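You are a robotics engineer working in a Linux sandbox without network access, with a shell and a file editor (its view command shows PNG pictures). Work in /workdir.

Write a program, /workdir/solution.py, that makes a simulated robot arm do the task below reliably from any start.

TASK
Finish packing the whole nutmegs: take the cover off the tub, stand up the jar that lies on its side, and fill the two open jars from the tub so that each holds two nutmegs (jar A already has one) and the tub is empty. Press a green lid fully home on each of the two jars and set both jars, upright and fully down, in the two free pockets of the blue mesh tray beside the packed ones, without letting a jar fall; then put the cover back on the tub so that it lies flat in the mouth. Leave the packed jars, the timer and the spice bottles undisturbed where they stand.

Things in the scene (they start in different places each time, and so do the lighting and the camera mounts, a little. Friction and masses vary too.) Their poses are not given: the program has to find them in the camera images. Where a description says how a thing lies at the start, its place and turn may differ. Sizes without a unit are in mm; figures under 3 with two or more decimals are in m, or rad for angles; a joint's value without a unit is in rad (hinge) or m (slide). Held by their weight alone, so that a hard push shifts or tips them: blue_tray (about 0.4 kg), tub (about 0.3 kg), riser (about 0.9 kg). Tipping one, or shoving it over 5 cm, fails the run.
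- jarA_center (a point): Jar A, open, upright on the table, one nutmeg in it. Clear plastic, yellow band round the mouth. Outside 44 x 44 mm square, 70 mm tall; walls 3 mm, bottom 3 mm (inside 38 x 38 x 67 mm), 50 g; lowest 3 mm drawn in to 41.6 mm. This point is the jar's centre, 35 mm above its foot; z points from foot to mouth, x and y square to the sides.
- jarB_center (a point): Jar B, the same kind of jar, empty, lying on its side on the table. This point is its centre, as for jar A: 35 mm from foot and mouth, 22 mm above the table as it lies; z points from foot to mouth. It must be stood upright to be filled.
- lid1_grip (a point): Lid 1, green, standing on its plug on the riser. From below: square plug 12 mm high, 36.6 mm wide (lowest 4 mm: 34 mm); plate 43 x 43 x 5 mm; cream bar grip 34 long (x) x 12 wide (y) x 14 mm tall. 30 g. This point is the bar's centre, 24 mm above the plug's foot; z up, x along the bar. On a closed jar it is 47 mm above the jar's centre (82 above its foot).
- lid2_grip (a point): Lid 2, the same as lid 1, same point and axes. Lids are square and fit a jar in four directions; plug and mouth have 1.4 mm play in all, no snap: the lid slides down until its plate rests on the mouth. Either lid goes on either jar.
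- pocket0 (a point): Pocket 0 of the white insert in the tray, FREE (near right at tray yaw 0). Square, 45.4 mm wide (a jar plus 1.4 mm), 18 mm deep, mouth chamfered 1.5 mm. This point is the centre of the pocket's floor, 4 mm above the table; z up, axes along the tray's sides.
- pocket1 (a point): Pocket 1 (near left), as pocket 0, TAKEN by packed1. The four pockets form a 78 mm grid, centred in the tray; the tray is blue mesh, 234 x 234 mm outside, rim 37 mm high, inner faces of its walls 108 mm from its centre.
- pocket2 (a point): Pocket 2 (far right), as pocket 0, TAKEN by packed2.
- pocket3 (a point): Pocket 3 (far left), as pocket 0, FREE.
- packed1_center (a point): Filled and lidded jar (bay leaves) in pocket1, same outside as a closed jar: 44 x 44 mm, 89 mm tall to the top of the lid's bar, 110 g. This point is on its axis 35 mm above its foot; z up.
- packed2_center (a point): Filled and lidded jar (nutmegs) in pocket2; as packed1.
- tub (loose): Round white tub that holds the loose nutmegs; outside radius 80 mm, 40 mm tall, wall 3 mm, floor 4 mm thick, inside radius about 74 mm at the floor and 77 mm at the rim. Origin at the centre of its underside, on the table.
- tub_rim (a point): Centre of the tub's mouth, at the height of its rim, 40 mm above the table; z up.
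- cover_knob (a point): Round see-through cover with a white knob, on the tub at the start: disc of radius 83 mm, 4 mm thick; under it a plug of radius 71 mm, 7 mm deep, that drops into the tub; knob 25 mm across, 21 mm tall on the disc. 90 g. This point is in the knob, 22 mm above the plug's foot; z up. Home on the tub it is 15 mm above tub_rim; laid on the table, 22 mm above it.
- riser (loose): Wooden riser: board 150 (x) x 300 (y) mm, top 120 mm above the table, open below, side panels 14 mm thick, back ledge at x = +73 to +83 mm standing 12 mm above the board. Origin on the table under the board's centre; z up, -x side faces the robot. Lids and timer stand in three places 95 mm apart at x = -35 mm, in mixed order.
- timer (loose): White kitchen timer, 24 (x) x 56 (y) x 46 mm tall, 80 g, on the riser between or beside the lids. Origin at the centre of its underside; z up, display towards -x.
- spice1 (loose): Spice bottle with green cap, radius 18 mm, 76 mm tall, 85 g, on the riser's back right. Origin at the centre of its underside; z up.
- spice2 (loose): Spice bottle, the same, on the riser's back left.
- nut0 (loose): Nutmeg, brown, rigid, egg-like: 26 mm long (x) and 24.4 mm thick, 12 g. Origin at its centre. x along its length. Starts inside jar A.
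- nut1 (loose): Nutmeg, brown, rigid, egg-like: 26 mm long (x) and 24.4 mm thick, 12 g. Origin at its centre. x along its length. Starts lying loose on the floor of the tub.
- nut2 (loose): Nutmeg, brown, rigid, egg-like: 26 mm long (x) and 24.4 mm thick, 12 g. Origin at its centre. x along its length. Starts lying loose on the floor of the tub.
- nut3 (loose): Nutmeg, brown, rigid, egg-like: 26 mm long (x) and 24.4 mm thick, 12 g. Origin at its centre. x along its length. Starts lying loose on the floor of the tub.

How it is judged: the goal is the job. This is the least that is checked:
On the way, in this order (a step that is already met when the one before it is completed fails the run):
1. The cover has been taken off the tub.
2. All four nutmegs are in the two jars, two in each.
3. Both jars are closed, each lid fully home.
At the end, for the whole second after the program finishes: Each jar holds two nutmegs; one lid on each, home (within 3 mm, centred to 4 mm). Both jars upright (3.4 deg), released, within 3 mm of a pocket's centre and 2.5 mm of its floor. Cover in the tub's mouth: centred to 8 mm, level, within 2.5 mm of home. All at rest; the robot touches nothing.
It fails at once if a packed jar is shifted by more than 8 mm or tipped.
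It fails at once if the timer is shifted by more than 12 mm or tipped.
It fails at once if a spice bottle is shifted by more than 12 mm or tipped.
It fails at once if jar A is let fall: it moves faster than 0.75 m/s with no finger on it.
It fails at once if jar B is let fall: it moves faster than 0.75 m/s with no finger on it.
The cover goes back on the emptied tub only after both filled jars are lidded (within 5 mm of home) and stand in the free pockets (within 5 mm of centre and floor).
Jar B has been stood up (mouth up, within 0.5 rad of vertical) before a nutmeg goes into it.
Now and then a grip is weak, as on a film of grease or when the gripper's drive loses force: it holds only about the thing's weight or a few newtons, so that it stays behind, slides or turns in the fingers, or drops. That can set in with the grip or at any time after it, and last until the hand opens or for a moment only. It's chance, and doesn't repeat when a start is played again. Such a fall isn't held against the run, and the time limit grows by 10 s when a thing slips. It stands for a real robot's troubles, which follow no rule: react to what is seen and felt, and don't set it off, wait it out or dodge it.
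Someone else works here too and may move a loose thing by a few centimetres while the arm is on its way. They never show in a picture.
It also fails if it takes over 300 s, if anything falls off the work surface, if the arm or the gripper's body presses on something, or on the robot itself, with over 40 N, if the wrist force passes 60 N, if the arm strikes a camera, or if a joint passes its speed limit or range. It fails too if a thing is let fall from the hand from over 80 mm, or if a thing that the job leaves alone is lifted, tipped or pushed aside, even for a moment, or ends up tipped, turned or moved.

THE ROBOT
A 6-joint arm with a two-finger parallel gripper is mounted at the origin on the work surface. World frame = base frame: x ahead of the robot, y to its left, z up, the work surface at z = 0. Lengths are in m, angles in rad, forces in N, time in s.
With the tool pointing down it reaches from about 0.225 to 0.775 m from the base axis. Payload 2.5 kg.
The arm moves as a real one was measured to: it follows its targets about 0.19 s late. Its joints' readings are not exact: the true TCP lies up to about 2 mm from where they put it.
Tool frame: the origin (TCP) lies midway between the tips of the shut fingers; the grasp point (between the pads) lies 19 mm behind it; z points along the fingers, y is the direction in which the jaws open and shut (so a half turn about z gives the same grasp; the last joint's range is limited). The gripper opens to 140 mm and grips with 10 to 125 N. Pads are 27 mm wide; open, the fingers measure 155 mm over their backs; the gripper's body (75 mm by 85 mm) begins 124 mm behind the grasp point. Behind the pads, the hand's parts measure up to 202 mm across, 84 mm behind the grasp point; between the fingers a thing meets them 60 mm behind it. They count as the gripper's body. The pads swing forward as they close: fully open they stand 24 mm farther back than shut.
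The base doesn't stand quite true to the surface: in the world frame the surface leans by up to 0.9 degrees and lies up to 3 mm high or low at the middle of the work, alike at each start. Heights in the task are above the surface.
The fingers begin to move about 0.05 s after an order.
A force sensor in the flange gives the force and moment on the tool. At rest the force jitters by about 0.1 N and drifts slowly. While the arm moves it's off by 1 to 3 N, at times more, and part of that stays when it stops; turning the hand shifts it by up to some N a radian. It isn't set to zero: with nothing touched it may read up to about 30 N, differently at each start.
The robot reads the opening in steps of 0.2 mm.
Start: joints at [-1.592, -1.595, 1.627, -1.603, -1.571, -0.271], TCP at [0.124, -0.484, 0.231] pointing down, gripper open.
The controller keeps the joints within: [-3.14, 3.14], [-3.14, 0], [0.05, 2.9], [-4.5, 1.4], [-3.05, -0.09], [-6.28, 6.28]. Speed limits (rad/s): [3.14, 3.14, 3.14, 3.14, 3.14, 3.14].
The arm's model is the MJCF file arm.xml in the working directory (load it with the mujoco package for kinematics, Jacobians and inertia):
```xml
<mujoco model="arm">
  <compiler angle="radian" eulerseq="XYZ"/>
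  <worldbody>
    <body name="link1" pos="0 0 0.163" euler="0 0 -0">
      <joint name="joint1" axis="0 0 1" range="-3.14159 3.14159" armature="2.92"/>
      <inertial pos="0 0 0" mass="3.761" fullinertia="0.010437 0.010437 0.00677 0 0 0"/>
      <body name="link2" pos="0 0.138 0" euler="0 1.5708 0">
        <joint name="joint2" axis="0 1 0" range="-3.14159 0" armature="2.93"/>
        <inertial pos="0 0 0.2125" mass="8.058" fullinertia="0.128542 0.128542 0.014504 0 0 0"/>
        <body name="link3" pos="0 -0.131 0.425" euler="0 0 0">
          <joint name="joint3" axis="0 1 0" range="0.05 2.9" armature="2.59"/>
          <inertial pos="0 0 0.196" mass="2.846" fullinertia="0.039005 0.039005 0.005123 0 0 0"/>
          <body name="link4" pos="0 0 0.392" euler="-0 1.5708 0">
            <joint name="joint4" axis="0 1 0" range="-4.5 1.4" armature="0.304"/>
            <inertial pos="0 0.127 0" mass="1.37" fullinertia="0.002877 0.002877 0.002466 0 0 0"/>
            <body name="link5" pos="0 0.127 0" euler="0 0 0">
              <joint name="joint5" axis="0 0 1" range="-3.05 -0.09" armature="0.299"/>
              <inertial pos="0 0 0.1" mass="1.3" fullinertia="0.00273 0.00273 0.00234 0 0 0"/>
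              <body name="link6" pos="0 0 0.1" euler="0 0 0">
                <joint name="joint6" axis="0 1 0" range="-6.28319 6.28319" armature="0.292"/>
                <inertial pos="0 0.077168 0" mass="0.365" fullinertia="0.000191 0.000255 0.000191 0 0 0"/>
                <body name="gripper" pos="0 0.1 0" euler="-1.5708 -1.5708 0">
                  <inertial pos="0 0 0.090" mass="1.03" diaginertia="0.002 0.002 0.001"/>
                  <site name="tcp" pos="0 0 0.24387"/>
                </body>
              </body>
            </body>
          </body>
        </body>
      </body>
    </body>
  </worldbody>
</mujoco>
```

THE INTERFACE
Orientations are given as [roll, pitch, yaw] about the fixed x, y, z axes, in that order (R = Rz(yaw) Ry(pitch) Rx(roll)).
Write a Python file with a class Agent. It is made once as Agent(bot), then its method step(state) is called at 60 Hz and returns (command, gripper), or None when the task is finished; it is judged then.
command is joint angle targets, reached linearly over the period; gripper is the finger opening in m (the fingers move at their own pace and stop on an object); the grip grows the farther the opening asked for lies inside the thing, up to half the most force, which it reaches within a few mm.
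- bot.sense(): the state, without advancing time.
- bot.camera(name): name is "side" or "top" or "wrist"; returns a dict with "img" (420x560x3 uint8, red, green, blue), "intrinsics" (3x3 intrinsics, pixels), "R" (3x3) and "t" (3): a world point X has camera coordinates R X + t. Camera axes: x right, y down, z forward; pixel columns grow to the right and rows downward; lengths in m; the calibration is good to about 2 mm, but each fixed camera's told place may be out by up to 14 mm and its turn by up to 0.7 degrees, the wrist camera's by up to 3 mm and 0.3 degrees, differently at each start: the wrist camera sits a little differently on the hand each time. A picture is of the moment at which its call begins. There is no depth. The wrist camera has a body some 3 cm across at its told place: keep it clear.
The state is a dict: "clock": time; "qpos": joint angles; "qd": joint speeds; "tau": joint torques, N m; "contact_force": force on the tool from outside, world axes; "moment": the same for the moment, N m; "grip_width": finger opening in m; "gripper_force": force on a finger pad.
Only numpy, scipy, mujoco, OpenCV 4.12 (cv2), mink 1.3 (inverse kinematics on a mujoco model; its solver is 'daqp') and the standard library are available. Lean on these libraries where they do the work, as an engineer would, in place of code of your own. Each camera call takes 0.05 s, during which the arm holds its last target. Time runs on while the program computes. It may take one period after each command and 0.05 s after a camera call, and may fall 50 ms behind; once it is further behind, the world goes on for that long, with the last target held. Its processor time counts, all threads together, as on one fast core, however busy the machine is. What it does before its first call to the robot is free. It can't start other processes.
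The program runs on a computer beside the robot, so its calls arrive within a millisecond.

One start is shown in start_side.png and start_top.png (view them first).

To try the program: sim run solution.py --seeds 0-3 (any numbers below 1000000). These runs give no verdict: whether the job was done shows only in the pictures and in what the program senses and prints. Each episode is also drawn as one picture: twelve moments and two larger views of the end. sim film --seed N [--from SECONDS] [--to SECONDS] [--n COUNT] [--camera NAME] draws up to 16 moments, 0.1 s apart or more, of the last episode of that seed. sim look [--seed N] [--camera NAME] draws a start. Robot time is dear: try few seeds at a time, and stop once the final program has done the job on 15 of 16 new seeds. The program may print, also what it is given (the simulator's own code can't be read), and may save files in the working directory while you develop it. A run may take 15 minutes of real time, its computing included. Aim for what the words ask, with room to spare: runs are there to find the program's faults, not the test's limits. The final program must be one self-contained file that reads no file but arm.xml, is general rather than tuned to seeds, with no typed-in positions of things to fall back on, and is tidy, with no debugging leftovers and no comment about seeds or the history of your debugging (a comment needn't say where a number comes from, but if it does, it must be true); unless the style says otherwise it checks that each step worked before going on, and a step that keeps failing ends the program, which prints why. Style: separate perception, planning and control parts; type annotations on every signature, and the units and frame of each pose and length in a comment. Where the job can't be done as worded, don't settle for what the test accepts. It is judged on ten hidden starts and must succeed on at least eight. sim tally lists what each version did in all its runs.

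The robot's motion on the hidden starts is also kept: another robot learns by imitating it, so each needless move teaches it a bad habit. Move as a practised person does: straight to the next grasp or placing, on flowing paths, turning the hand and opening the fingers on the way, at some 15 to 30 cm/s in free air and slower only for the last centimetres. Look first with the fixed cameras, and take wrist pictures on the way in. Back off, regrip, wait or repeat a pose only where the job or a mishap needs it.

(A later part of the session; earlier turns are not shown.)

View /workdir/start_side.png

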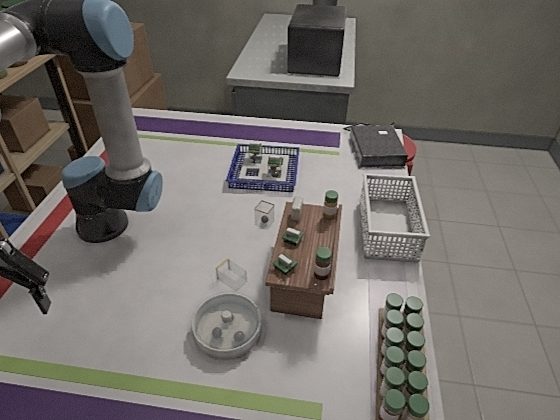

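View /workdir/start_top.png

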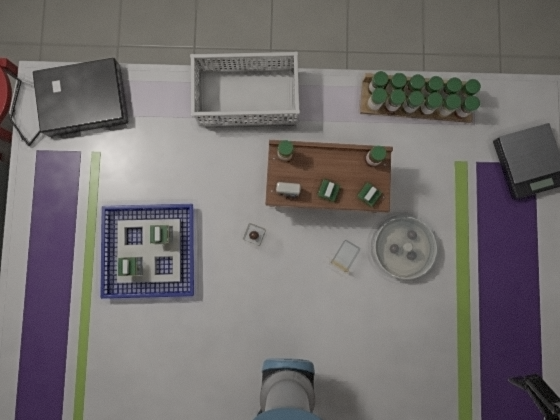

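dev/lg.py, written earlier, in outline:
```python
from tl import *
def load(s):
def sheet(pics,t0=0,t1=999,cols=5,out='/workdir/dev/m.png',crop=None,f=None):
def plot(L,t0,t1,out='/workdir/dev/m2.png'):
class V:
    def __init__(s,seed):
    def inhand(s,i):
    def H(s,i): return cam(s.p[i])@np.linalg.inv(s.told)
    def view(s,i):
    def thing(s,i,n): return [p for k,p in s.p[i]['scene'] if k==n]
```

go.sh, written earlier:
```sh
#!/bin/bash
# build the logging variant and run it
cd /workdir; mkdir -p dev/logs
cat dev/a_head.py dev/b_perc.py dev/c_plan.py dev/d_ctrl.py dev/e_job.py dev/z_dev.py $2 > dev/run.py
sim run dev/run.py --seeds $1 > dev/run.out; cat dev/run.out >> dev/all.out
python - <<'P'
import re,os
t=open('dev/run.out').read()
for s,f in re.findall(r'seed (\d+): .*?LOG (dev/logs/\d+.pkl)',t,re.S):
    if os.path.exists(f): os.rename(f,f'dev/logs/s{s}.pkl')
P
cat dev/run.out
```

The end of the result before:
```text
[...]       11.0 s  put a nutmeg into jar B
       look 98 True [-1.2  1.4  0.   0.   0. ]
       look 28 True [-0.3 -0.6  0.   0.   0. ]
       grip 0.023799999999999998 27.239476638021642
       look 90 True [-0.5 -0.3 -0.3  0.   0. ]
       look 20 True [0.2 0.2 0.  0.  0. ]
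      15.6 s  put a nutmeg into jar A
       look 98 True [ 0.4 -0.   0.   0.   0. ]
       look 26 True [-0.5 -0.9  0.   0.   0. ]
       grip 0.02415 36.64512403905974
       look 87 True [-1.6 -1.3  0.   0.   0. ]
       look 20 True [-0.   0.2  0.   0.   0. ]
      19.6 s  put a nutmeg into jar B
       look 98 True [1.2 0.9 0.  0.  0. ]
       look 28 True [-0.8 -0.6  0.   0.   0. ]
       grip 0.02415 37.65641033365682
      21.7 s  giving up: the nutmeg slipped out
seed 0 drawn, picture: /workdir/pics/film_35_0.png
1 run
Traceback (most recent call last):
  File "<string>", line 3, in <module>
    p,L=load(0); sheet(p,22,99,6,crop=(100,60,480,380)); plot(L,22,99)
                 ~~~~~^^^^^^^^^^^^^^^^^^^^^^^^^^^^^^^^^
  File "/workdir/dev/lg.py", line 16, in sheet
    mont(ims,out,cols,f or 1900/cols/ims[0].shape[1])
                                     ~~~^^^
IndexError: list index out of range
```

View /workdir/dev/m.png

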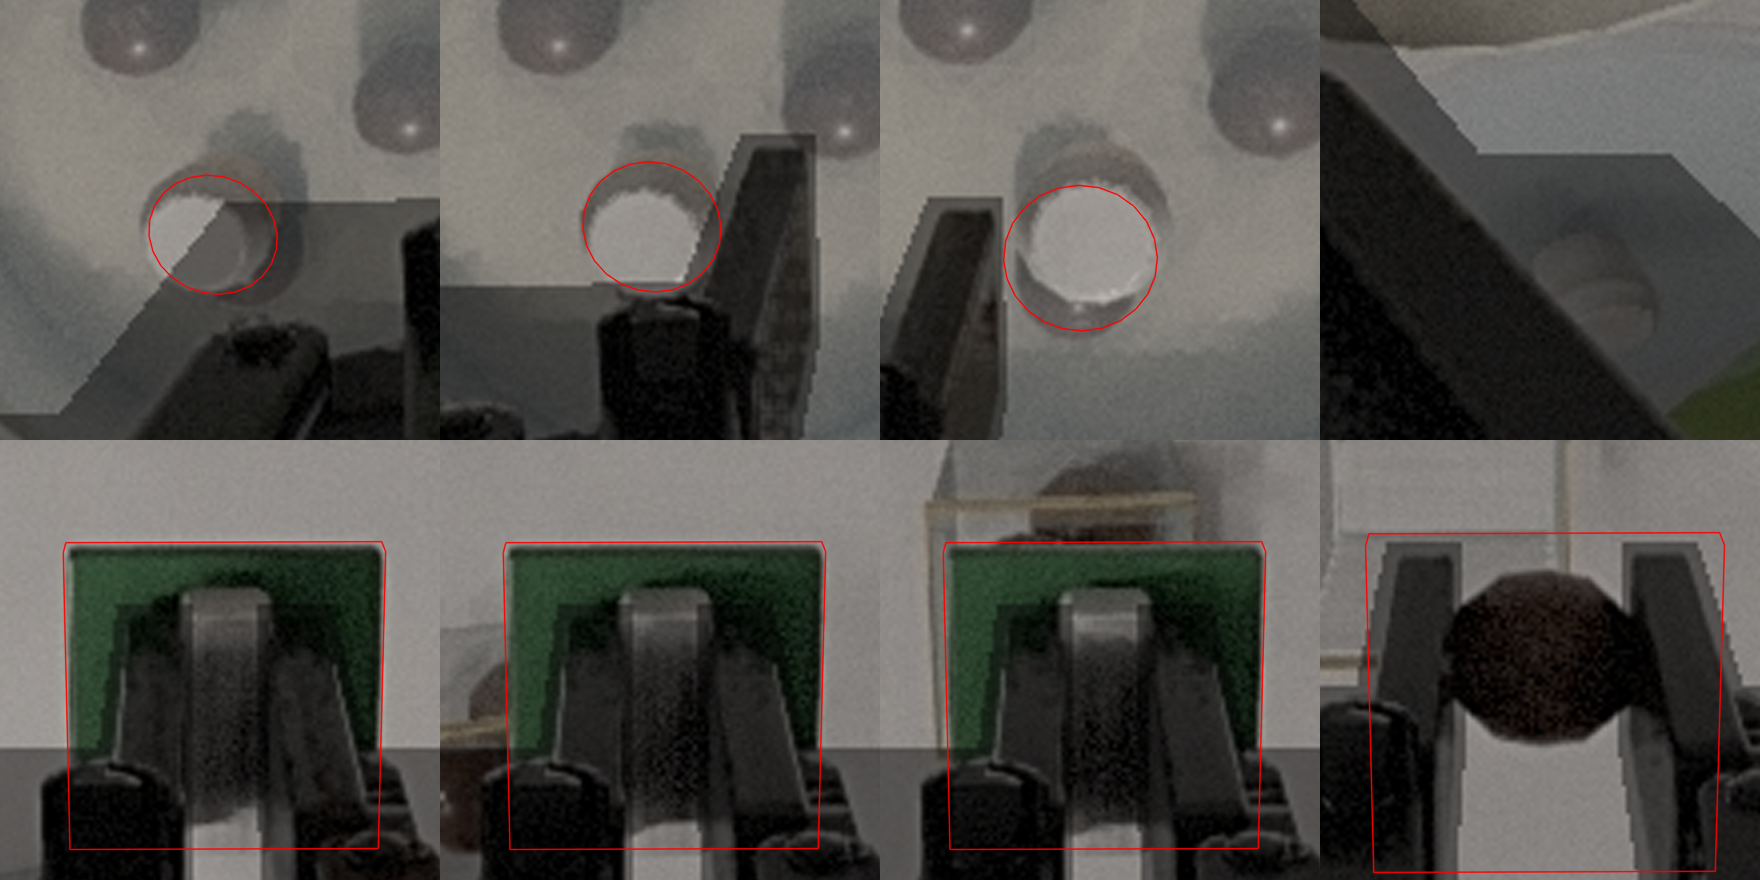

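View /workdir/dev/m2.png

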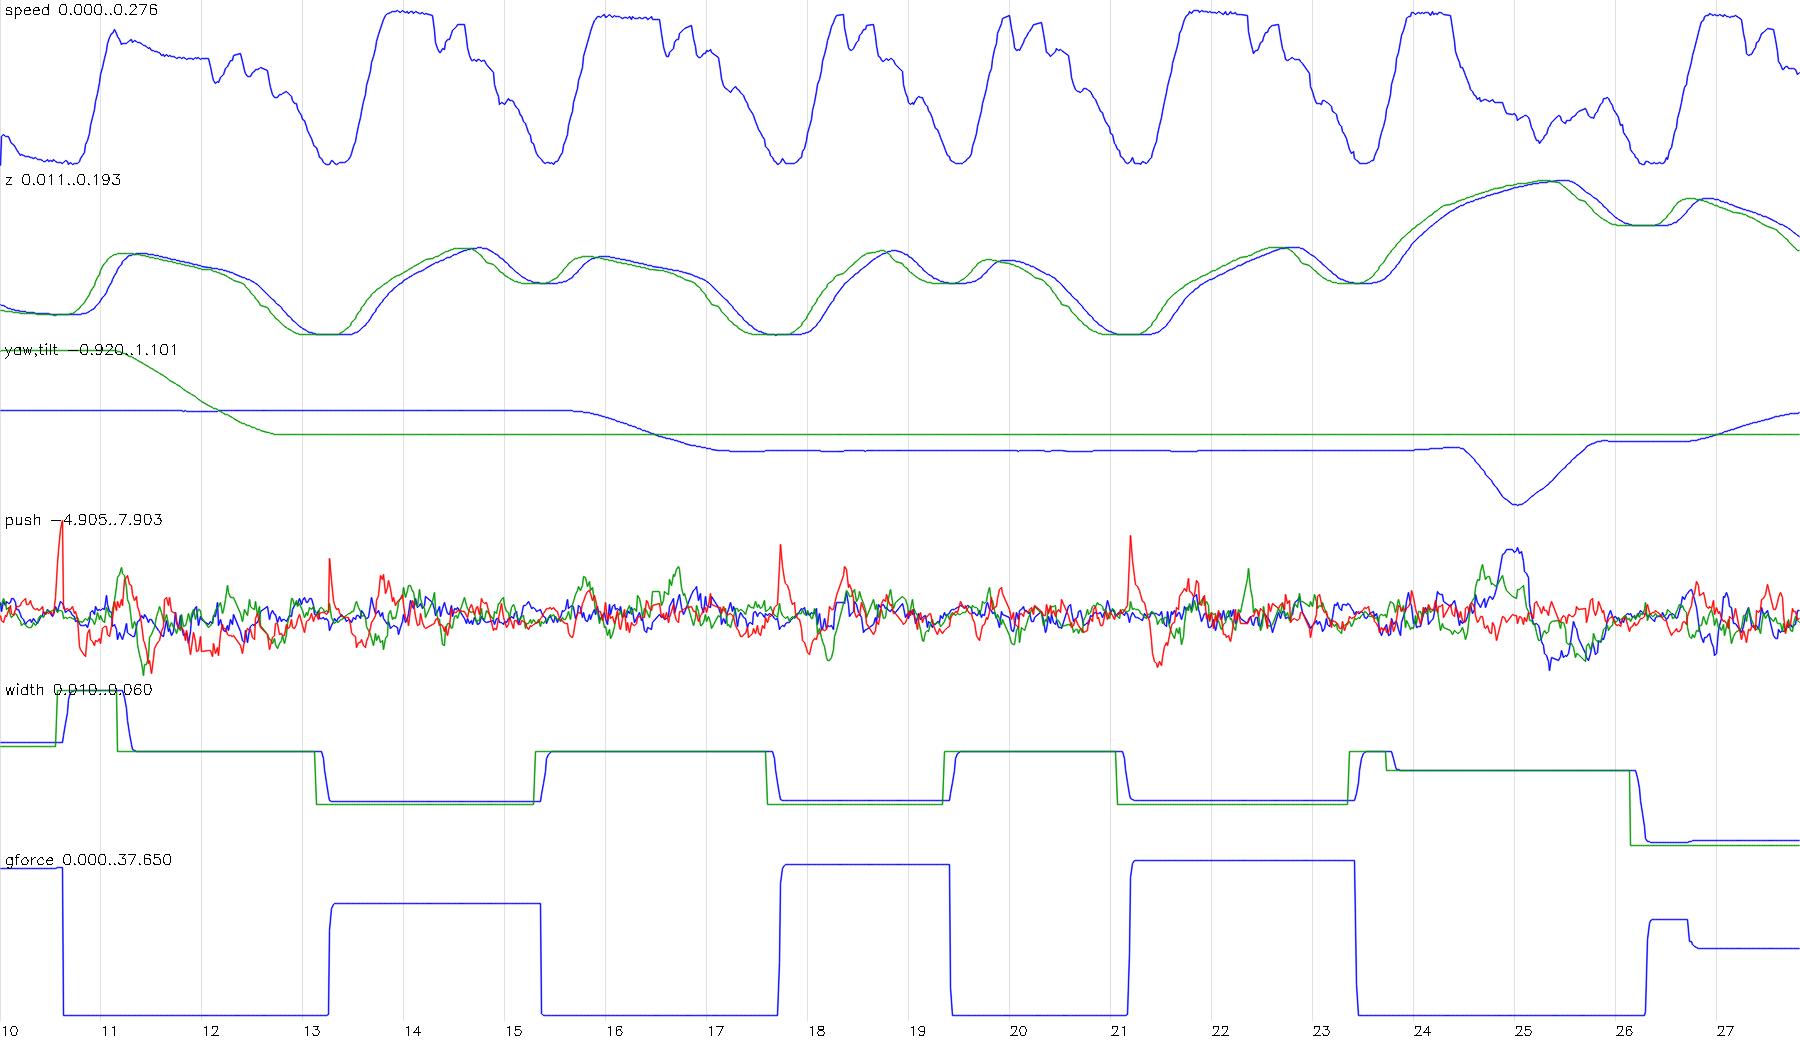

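```bash
cd /workdir/dev; python -c "
from lg import *
p,L=load(0); print(L[-40:][:,[0,3,17,18,19]])"; ./go.sh 1; python -c "
from lg import *
p,L=load(1); sheet(p,7,99,8,crop=(120,80,460,360)); plot(L,22,99)"
```

View /workdir/dev/m.png

View /workdir/dev/m2.png

```text
[[21.05    0.0159  0.0401  0.      0.04  ]
 [21.0667  0.0149  0.0401  0.      0.04  ]
 [21.0833  0.014   0.0401  0.      0.04  ]
 [21.1     0.0134  0.0401  0.      0.04  ]
 [21.1167  0.0128  0.0401  0.      0.04  ]
 [21.1333  0.0123  0.0401  0.      0.0227]
 [21.15    0.0119  0.0401  0.      0.0227]
 [21.1667  0.0116  0.0401  0.      0.0227]
 [21.1833  0.0114  0.0401  0.      0.0227]
 [21.2     0.0112  0.0376  0.      0.0227]
 [21.2167  0.0112  0.0341  0.      0.0227]
 [21.2333  0.0112  0.0301  0.      0.0227]
 [21.25    0.0112  0.0262 14.9964  0.0227]
 [21.2667  0.0113  0.0247 33.4874  0.0227]
 [21.2833  0.0114  0.0243 36.9206  0.0227]
 [21.3     0.0114  0.0242 37.5201  0.0227]
 [21.3167  0.0115  0.0242 37.6406  0.0227]
 [21.3333  0.0114  0.0242 37.6564  0.0227]
 [21.35    0.0115  0.0242 37.6512  0.0227]
 [21.3667  0.0114  0.0242 37.6418  0.0227]
 [21.3833  0.0115  0.0242 37.6319  0.0227]
 [21.4     0.0115  0.0242 37.6105  0.0227]
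 [21.4167  0.0115  0.0242 37.594   0.0227]
 [21.4333  0.0116  0.0242 37.9413  0.0227]
 [21.45    0.0117  0.0242 37.6924  0.0227]
 [21.4667  0.012   0.0242 37.6702  0.0227]
 [21.4833  0.0123  0.0242 37.6695  0.0227]
 [21.5     0.0128  0.0242 37.6715  0.0227]
 [21.5167  0.0136  0.025  27.1268  0.0227]
 [21.5333  0.0145  0.0259 15.0277  0.0227]
 [21.55    0.0156  0.0268  7.3049  0.0227]
 [21.5667  0.017   0.0271  4.6262  0.0227]
 [21.5833  0.0187  0.0275  2.746   0.0227]
 [21.6     0.0205  0.0277  2.5202  0.0227]
 [21.6167  0.0226  0.0277  1.9097  0.0227]
 [21.6333  0.025   0.0271  0.      0.0227]
 [21.65    0.0275  0.0255  0.6298  0.0227]
 [21.6667  0.0302  0.0245  0.      0.0227]
 [21.6833  0.033   0.0233  0.      0.0227]
 [21.7     0.0359  0.0229  0.      0.0227]]
seed 1: ran (53.25 s, 0.18 s of it while the program computed)
  peaks (forces smoothed over 0.04 s; joint_speed as a share of its limit): {'wrist_N': 7.94, 'joint_speed': 0.5}
  printed:
    LOG dev/logs/79840568.pkl
       0.0 s  take the cover off
       look 98 True [ 10.1 -21.4   0.    0.    0. ]
       look 27 True [0.6 0.2 0.  0.  0. ]
       grip 0.02345 20.301932394504547
       touch [-0.   0.1  0.2 -0.   0.2]
       4.8 s  stand jar B up
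       look 116 True [ -4.    3.1   0.  -30.3   0. ]
       look 42 True [ 0.2  0.3  0.  12.7  0. ]
       grip 0.04305 36.248007863759995
       look 89 True [0. 0. 0. 0. 0.]
       look 23 True [0. 0. 0. 0. 0.]
       touch [ 0.  -0.   0.3 -0.   0. ]
      10.6 s  put a nutmeg into jar B
       look 101 True [-1.4  1.1  0.   0.   0. ]
       look 28 True [-0.1  1.6  0.   0.   0. ]
       grip 0.023275 15.089086300868075
       look 88 True [-1.2 -0.3 -0.3  0.   0. ]
       look 19 True [ 0.1 -0.   0.   0.   0. ]
      14.4 s  put a nutmeg into jar A
       look 98 False [0. 0. 0. 0. 0.]
       look 72 True [10.6 -9.2  0.   0.   0. ]
       look 29 True [-7.1  3.8  0.   0.   0. ]
       look 47 True [ 0.1 -0.1  0.   0.   0. ]
       look 44 True [-0.   0.1  0.   0.   0. ]
       grip 0.023275 15.628006905681104
       look 86 True [-0.4  4.2  0.   0.   0. ]
       look 20 True [0.5 0.1 0.  0.  0. ]
      18.9 s  put a nutmeg into jar B
       look 98 False [0. 0. 0. 0. 0.]
       look 72 True [10.9 -6.6  0.   0.   0. ]
       look 29 True [-11.1   5.7   0.    0.    0. ]
       look 51 True [ 0.  -0.2  0.   0.   0. ]
       look 35 True [1. 0. 0. 0. 0.]
       grip 0.023275 15.466230981401168
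       look 89 True [-0.  0.  0.  0.  0.]
       look 19 True [ 0.  -0.1  0.   0.   0. ]
      23.4 s  close jar B
       look 93 True [ 1.3  3.9  0.  44.   0. ]
       look 23 True [ 0.3 -0.4  0.  -1.1  0. ]
       grip 0.0105 23.134347796440125
       look 83 False [0. 0. 0. 0. 0.]
       look 56 True [ 0.4  0.1  0.  -6.1  0. ]
       look 32 True [-0.1  0.2  0.   4.9  0. ]
       touch [-0.  -0.  -0.   0.1  0. ]
      29.0 s  set jar B in the tray
       grip 0.042874999999999996 33.11958611011505
       look 105 True [0.7 5.  0.  5.8 0. ]
       look 37 True [0.1 0.2 0.  4.5 0. ]
       touch [-0.  -0.   0.6  0.   0.1]
      34.3 s  close jar A
       look 92 True [ 1.6  5.   0.  46.   0. ]
       look 24 True [-0.3 -0.4  0.  -1.6  0. ]
       grip 0.0105 23.14493715763092
       look 86 True [ 0.2 -0.2  0.  -3.2  0. ]
       look 55 True [0.  0.1 0.  3.6 0. ]
       look 33 True [-0.1 -0.5  0.   6.9  0. ]
       touch [ 0.   0.  -0.1  0.  -0. ]
      40.6 s  set jar A in the tray
       grip 0.042874999999999996 33.15851032733917
       look 103 True [-1.1 -0.1  0.  -3.5  0. ]
       look 37 True [ 0.3  0.6  0.  -1.7  0. ]
       touch [-0.  -0.   0.3 -0.   0.2]
      44.5 s  put the cover back
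       look 98 True [ 8. 38.  0.  0.  0.]
       look 27 True [ -6. -38.   0.   0.   0.]
       look 85 True [2. 1. 0. 0. 0.]
       look 33 True [-4.  0.  0.  0.  0.]
       grip 0.02345 20.297711491584778
       look 93 True [-1.5  0.   0.   0.   0. ]
       look 27 True [ 0.5 -0.   0.   0.   0. ]
       touch [-0.   0.1 -0.2 -0.   0.2]
seed 1 drawn, picture: /workdir/pics/film_36_1.png
1 run
```

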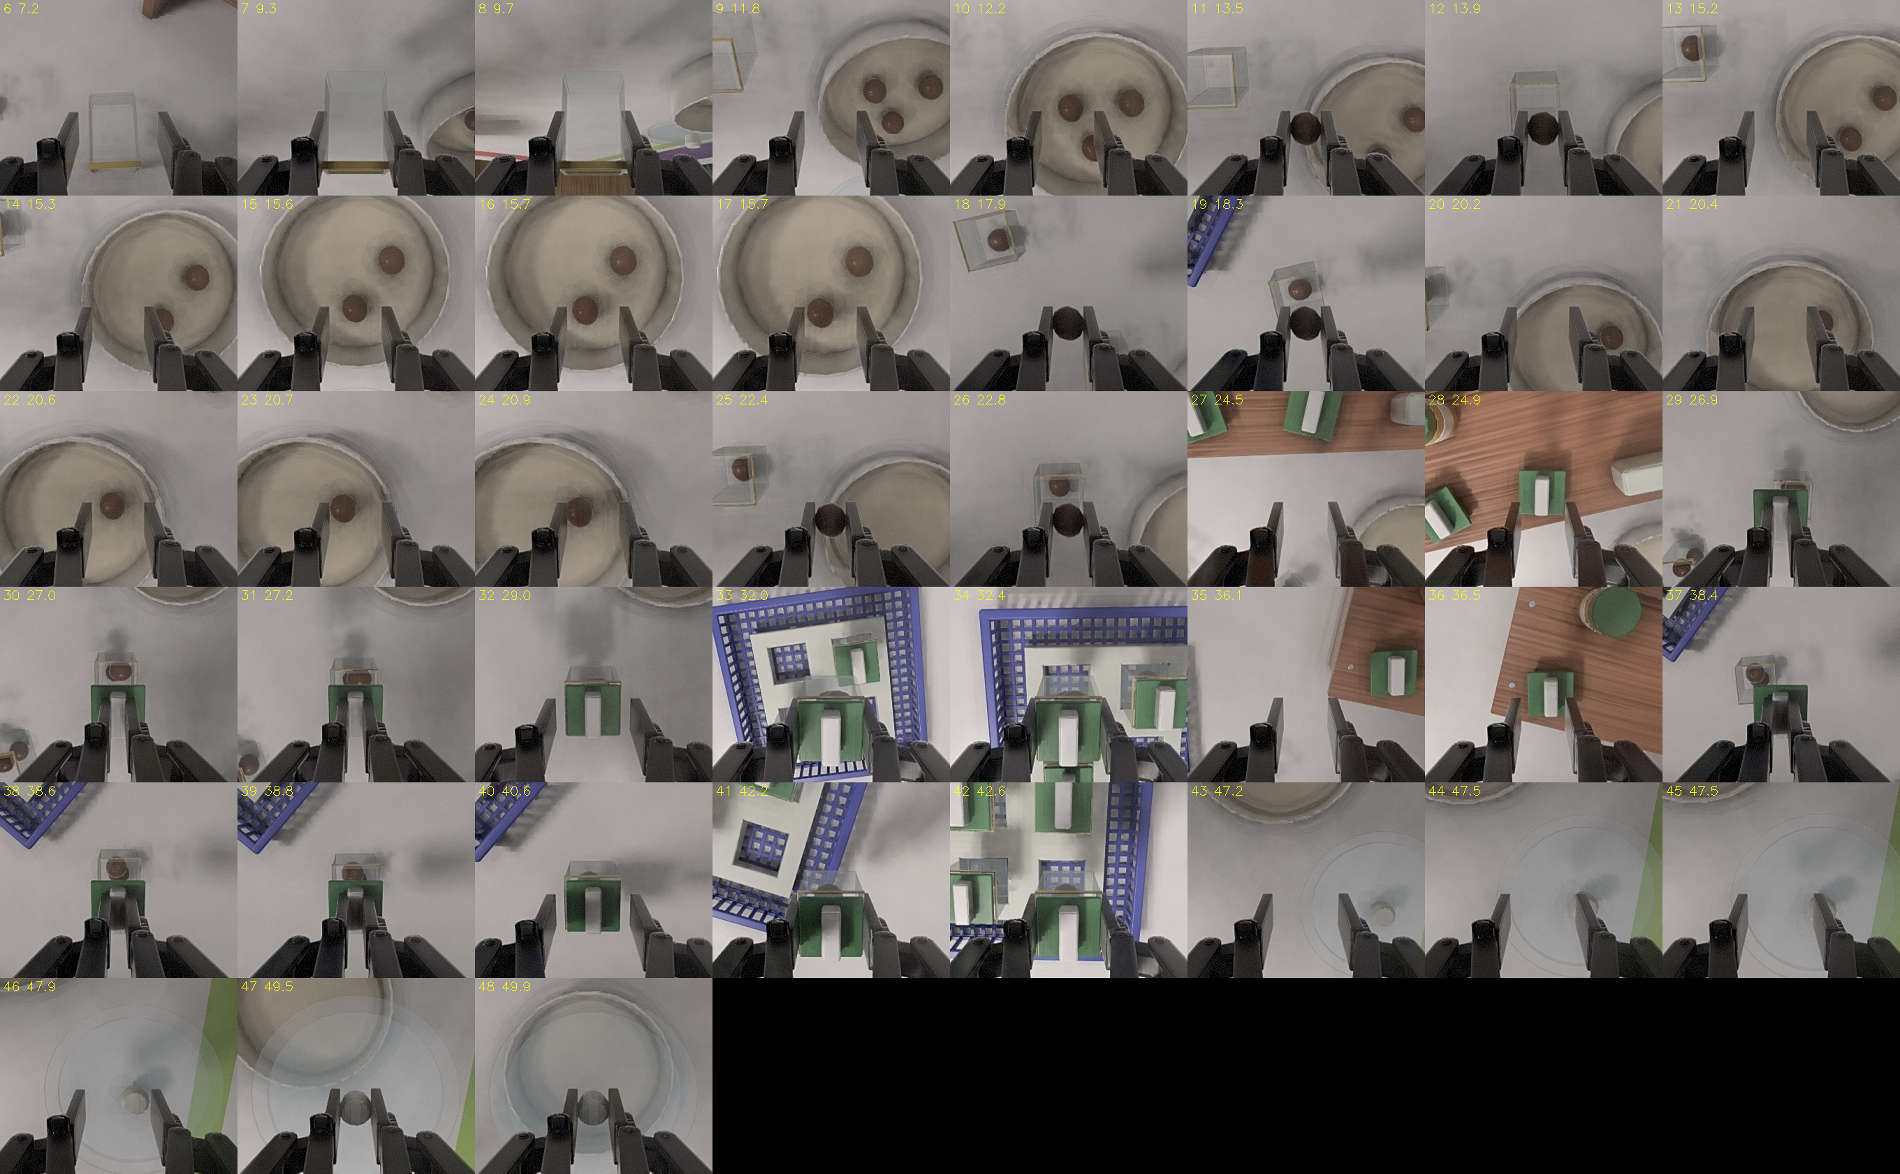

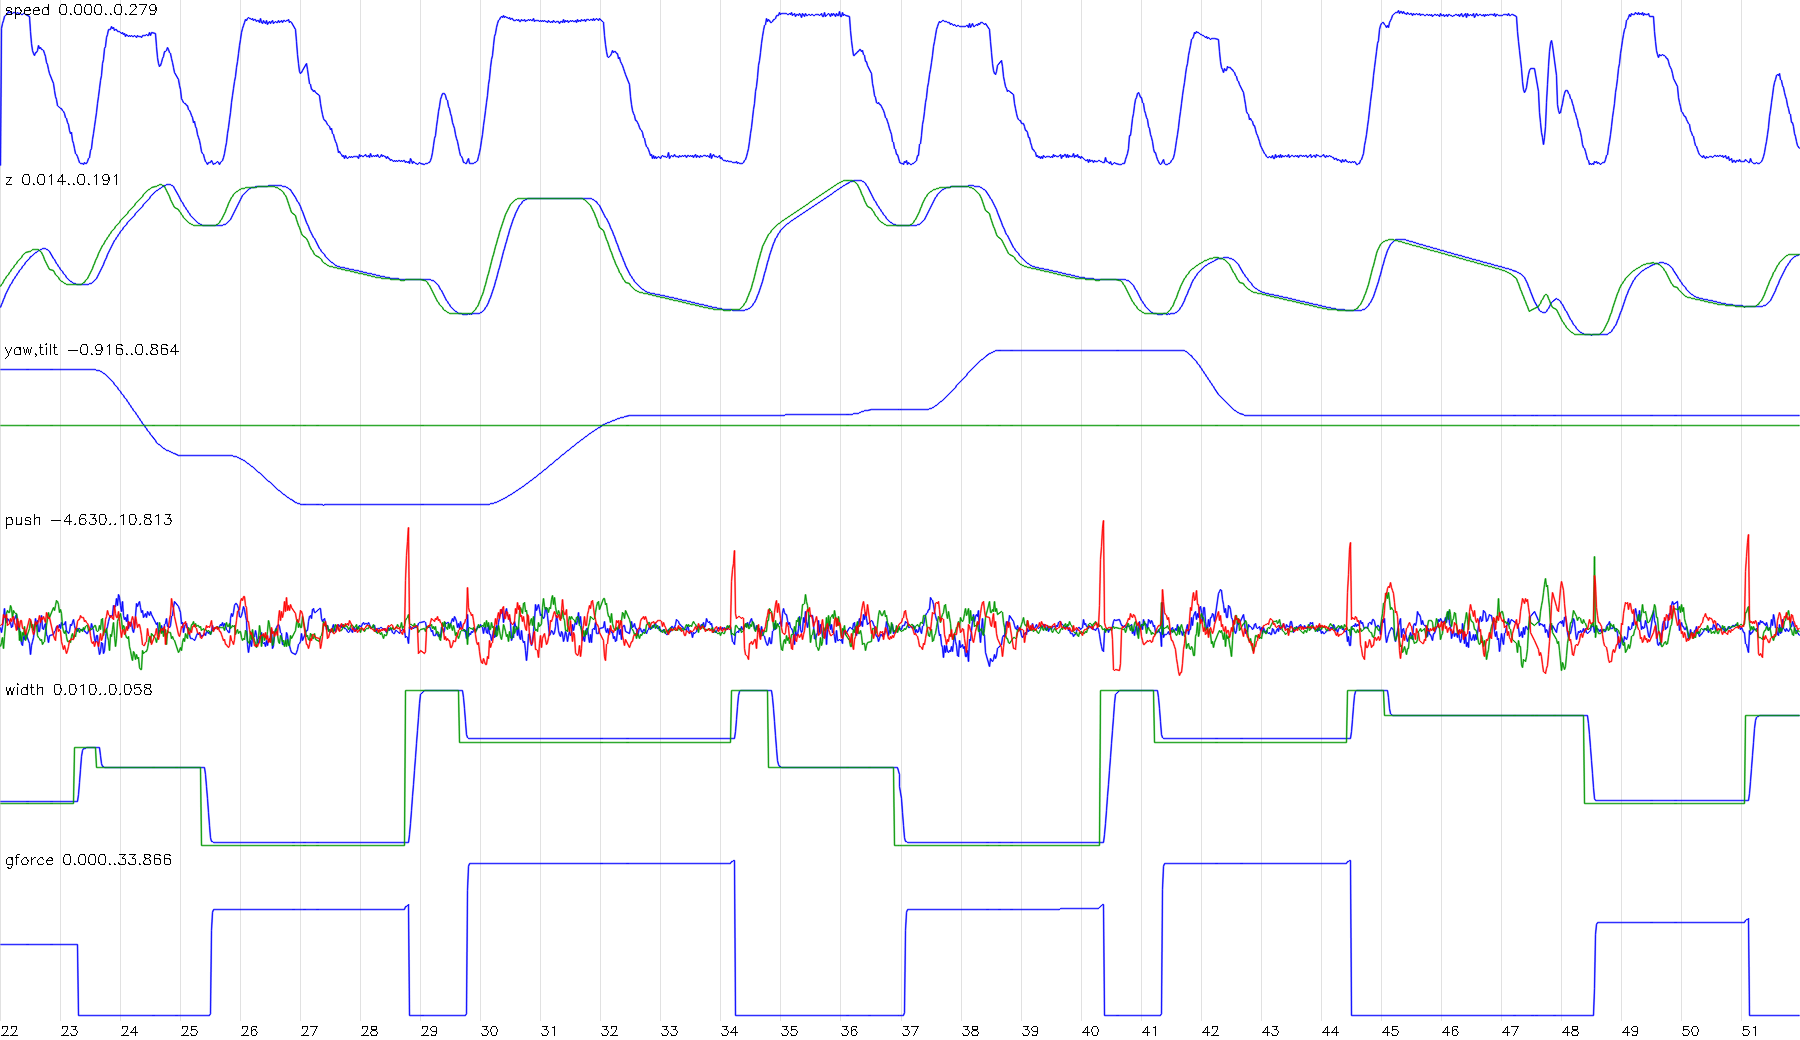

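```bash
cd /workdir/dev; python -c "
from lg import *
a=V(1); ims=[]
g=lambda m:np.repeat(np.clip(m*255,0,255).astype(np.uint8)[...,None],3,2)
for i in (43,46,48,7):
  v=a.view(i); ims+=[v.image,g((v.tint+.5)/2.5),g(v.contour if i!=7 else v.yellow/3)]
mont(ims,'m.png',3)
ims=[]
for i,m in ((7,held_jar_edges),(8,held_jar_edges),(33,closed_jar_edges),(34,closed_jar_edges),(41,closed_jar_edges),(42,closed_jar_edges),(30,lid_edges),(38,lid_edges)):
  v=a.inhand(i); h=a.p[i]['load'][1]; print(h)
  for sp in (pose(.003,.001,0,.02),pose(.0003,.0005,.01,.01,.01),pose(.005,0,.005,0,.2)):
    p=fit(v,h,m,sp,(10,4,2)); print('  ',None if p is None else (p-h)*1000, fit.last[1:])
  ims.append(zoom(v,np.concatenate([e.segments for e in m(v,h)]),h,3,80))
mont(ims,'m2.png',4)"
```

View /workdir/dev/m.png

View /workdir/dev/m2.png

```text
[ 0.0042  0.      0.0084  0.     -0.9947]
   [ 1.9156 -0.3737  0.     -1.2133  0.    ] (np.float64(-2.21), np.int64(45), 50, np.float64(0.5639675455862881))
   [  2.6331  -0.2757   2.1273  -3.2238 -43.547 ] (np.float64(-1.91), np.int64(53), 54, np.float64(0.12672339711273506))
   [  2.5545   0.       1.9632   0.     -56.4844] (np.float64(-1.54), np.int64(54), 54, np.float64(0.33490871747343687))
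[ 0.0042  0.      0.0084  0.     -0.9947]
   [ 2.0632 -0.3083  0.     -4.4062  0.    ] (np.float64(-2.03), np.int64(39), 51, np.float64(0.22901414003833453))
   [  3.8245  -0.2091   4.8583  -4.507  -12.9517] (np.float64(-2.52), np.int64(43), 52, np.float64(0.17637154167105384))
   [  3.4678   0.       4.102    0.     -31.2267] (np.float64(-2.2), np.int64(43), 51, np.float64(0.12364205138122086))
[-0.0001  0.     -0.003   0.      0.0003]
   [-0.2851 -0.0001  0.      0.8925  0.    ] (np.float64(-1.36), np.int64(18), 23, np.float64(0.10080624368398206))
   [-0.0307 -0.      0.39    0.2787 -2.3113] (np.float64(-1.43), np.int64(18), 23, np.float64(0.10298294853962275))
   [  1.018    0.      -1.5072   0.     -57.1993] (np.float64(-0.07), np.int64(19), 23, np.float64(0.12944744606551326))
[-0.0001  0.     -0.003   0.      0.0003]
   [ 0.2619 -0.      0.      0.1623  0.    ] (np.float64(-2.09), np.int64(15), 23, np.float64(0.2350183961454242))
   [-0.0285  0.     -0.6793  0.1456 -2.1974] (np.float64(-2.05), np.int64(17), 23, np.float64(0.15668740373110923))
   [  2.1161   0.      -2.9803   0.     -95.1091] (np.float64(-0.1), np.int64(19), 23, np.float64(0.2877019255555552))
[-0.0001  0.     -0.003   0.      0.0002]
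   [ 0.2476 -0.0002  0.     -5.4361  0.    ] (np.float64(-2.34), np.int64(18), 23, np.float64(0.06638006103963878))
   [-0.0284  0.0003 -0.7819 -3.8685 -2.1899] (np.float64(-2.24), np.int64(18), 23, np.float64(0.049944346976068754))
   [   2.3033    0.       -3.1963    0.     -102.2006] (np.float64(-0.1), np.int64(19), 23, np.float64(0.14083857681641407))
[-0.0001  0.     -0.003   0.      0.0002]
   [-0.0634 -0.      0.      3.6195  0.    ] (np.float64(-2.04), np.int64(18), 23, np.float64(0.052619799392037536))
   [-0.0297 -0.0001 -0.1636  2.1661 -2.2664] (np.float64(-2.05), np.int64(18), 23, np.float64(0.08084717794331064))
   [  1.8229   0.      -2.5829   0.     -88.3516] (np.float64(-0.09), np.int64(19), 23, np.float64(0.09903984331880855))
[-0.      0.     -0.0194  0.      0.    ]
   [-0.4778 -0.1224  0.     -0.7655  0.    ] (np.float64(-1.12), np.int64(31), 33, np.float64(0.07616518272343198))
   [-0.0437 -0.1106  1.1191 -0.4603 -0.5149] (np.float64(-1.33), np.int64(31), 33, np.float64(0.07321092443650179))
   [-1.7334  0.     -2.1605  0.     23.2094] (np.float64(-0.72), np.int64(30), 32, np.float64(0.18551547575294736))
[-0.      0.     -0.0194  0.     -0.    ]
   [ 0.0994  0.0004  0.     -4.3792  0.    ] (np.float64(-1.8), np.int64(31), 33, np.float64(0.10812577261494272))
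   [-0.0384 -0.013  -0.4491 -3.1533 -0.8238] (np.float64(-1.75), np.int64(31), 33, np.float64(0.12637668758274834))
   [ -1.825    0.      -7.6823   0.     -48.2298] (np.float64(-0.55), np.int64(28), 30, np.float64(0.1614542310735784))
```

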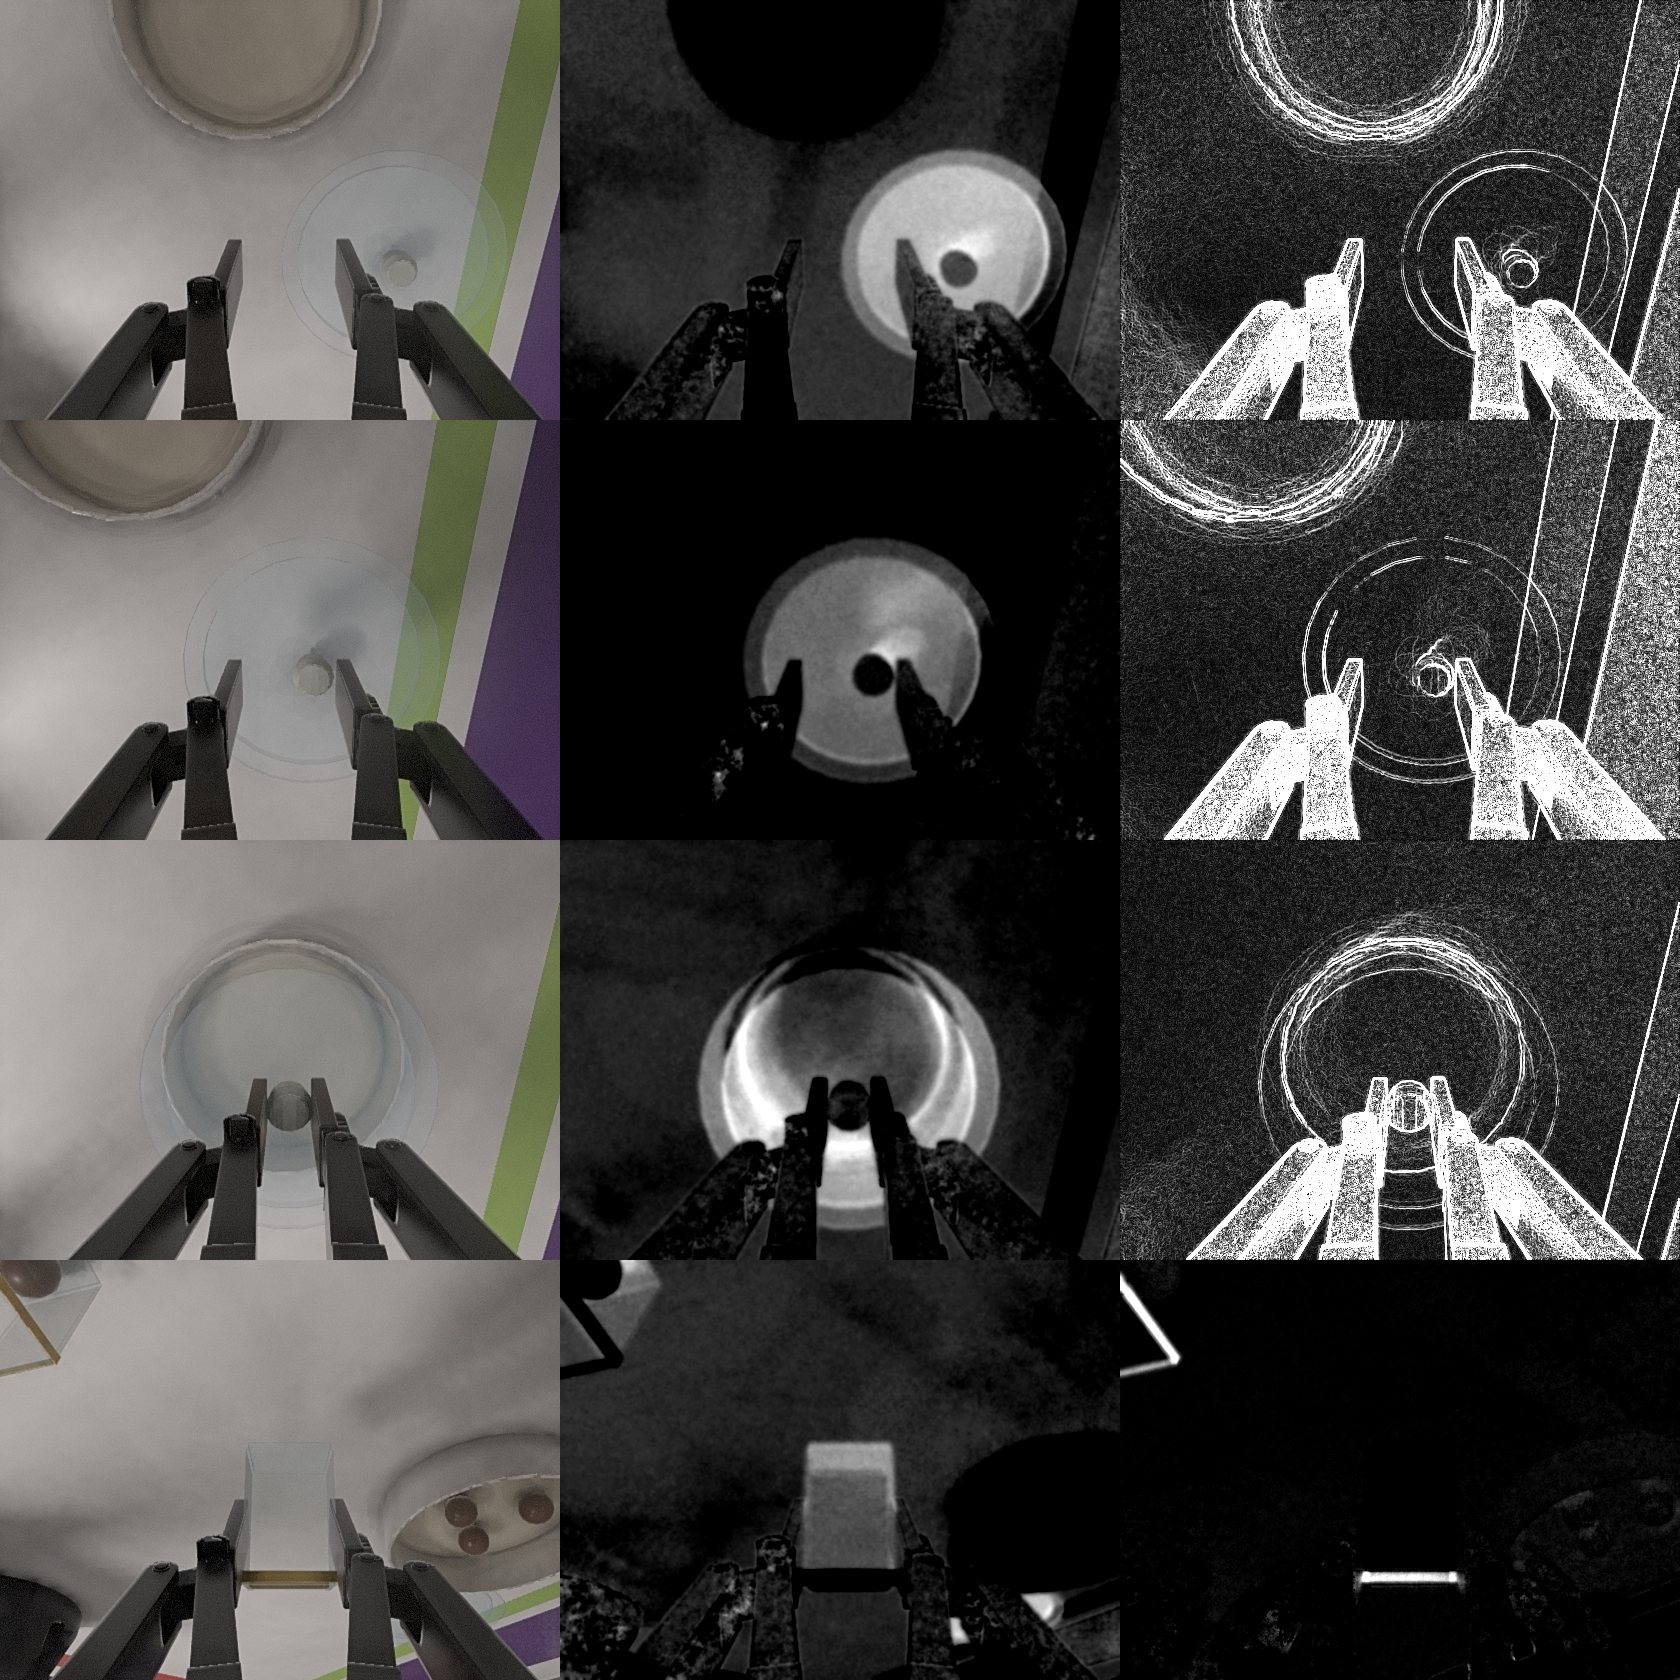

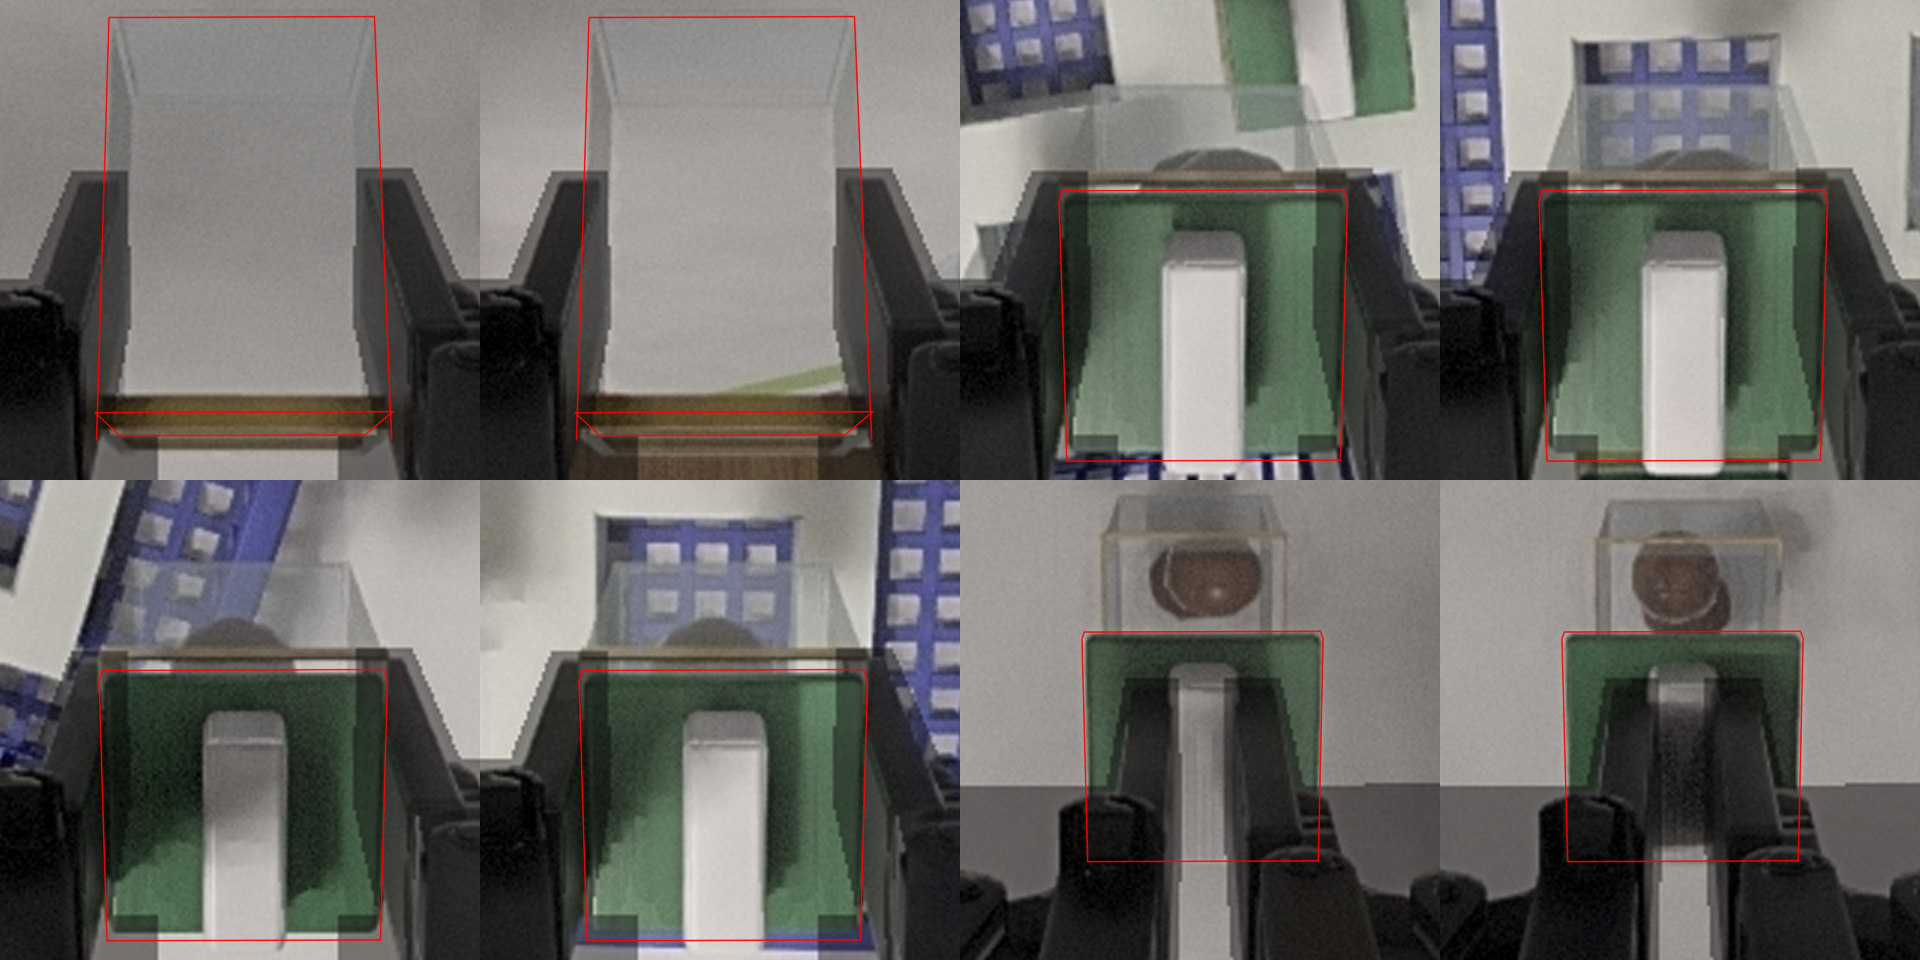

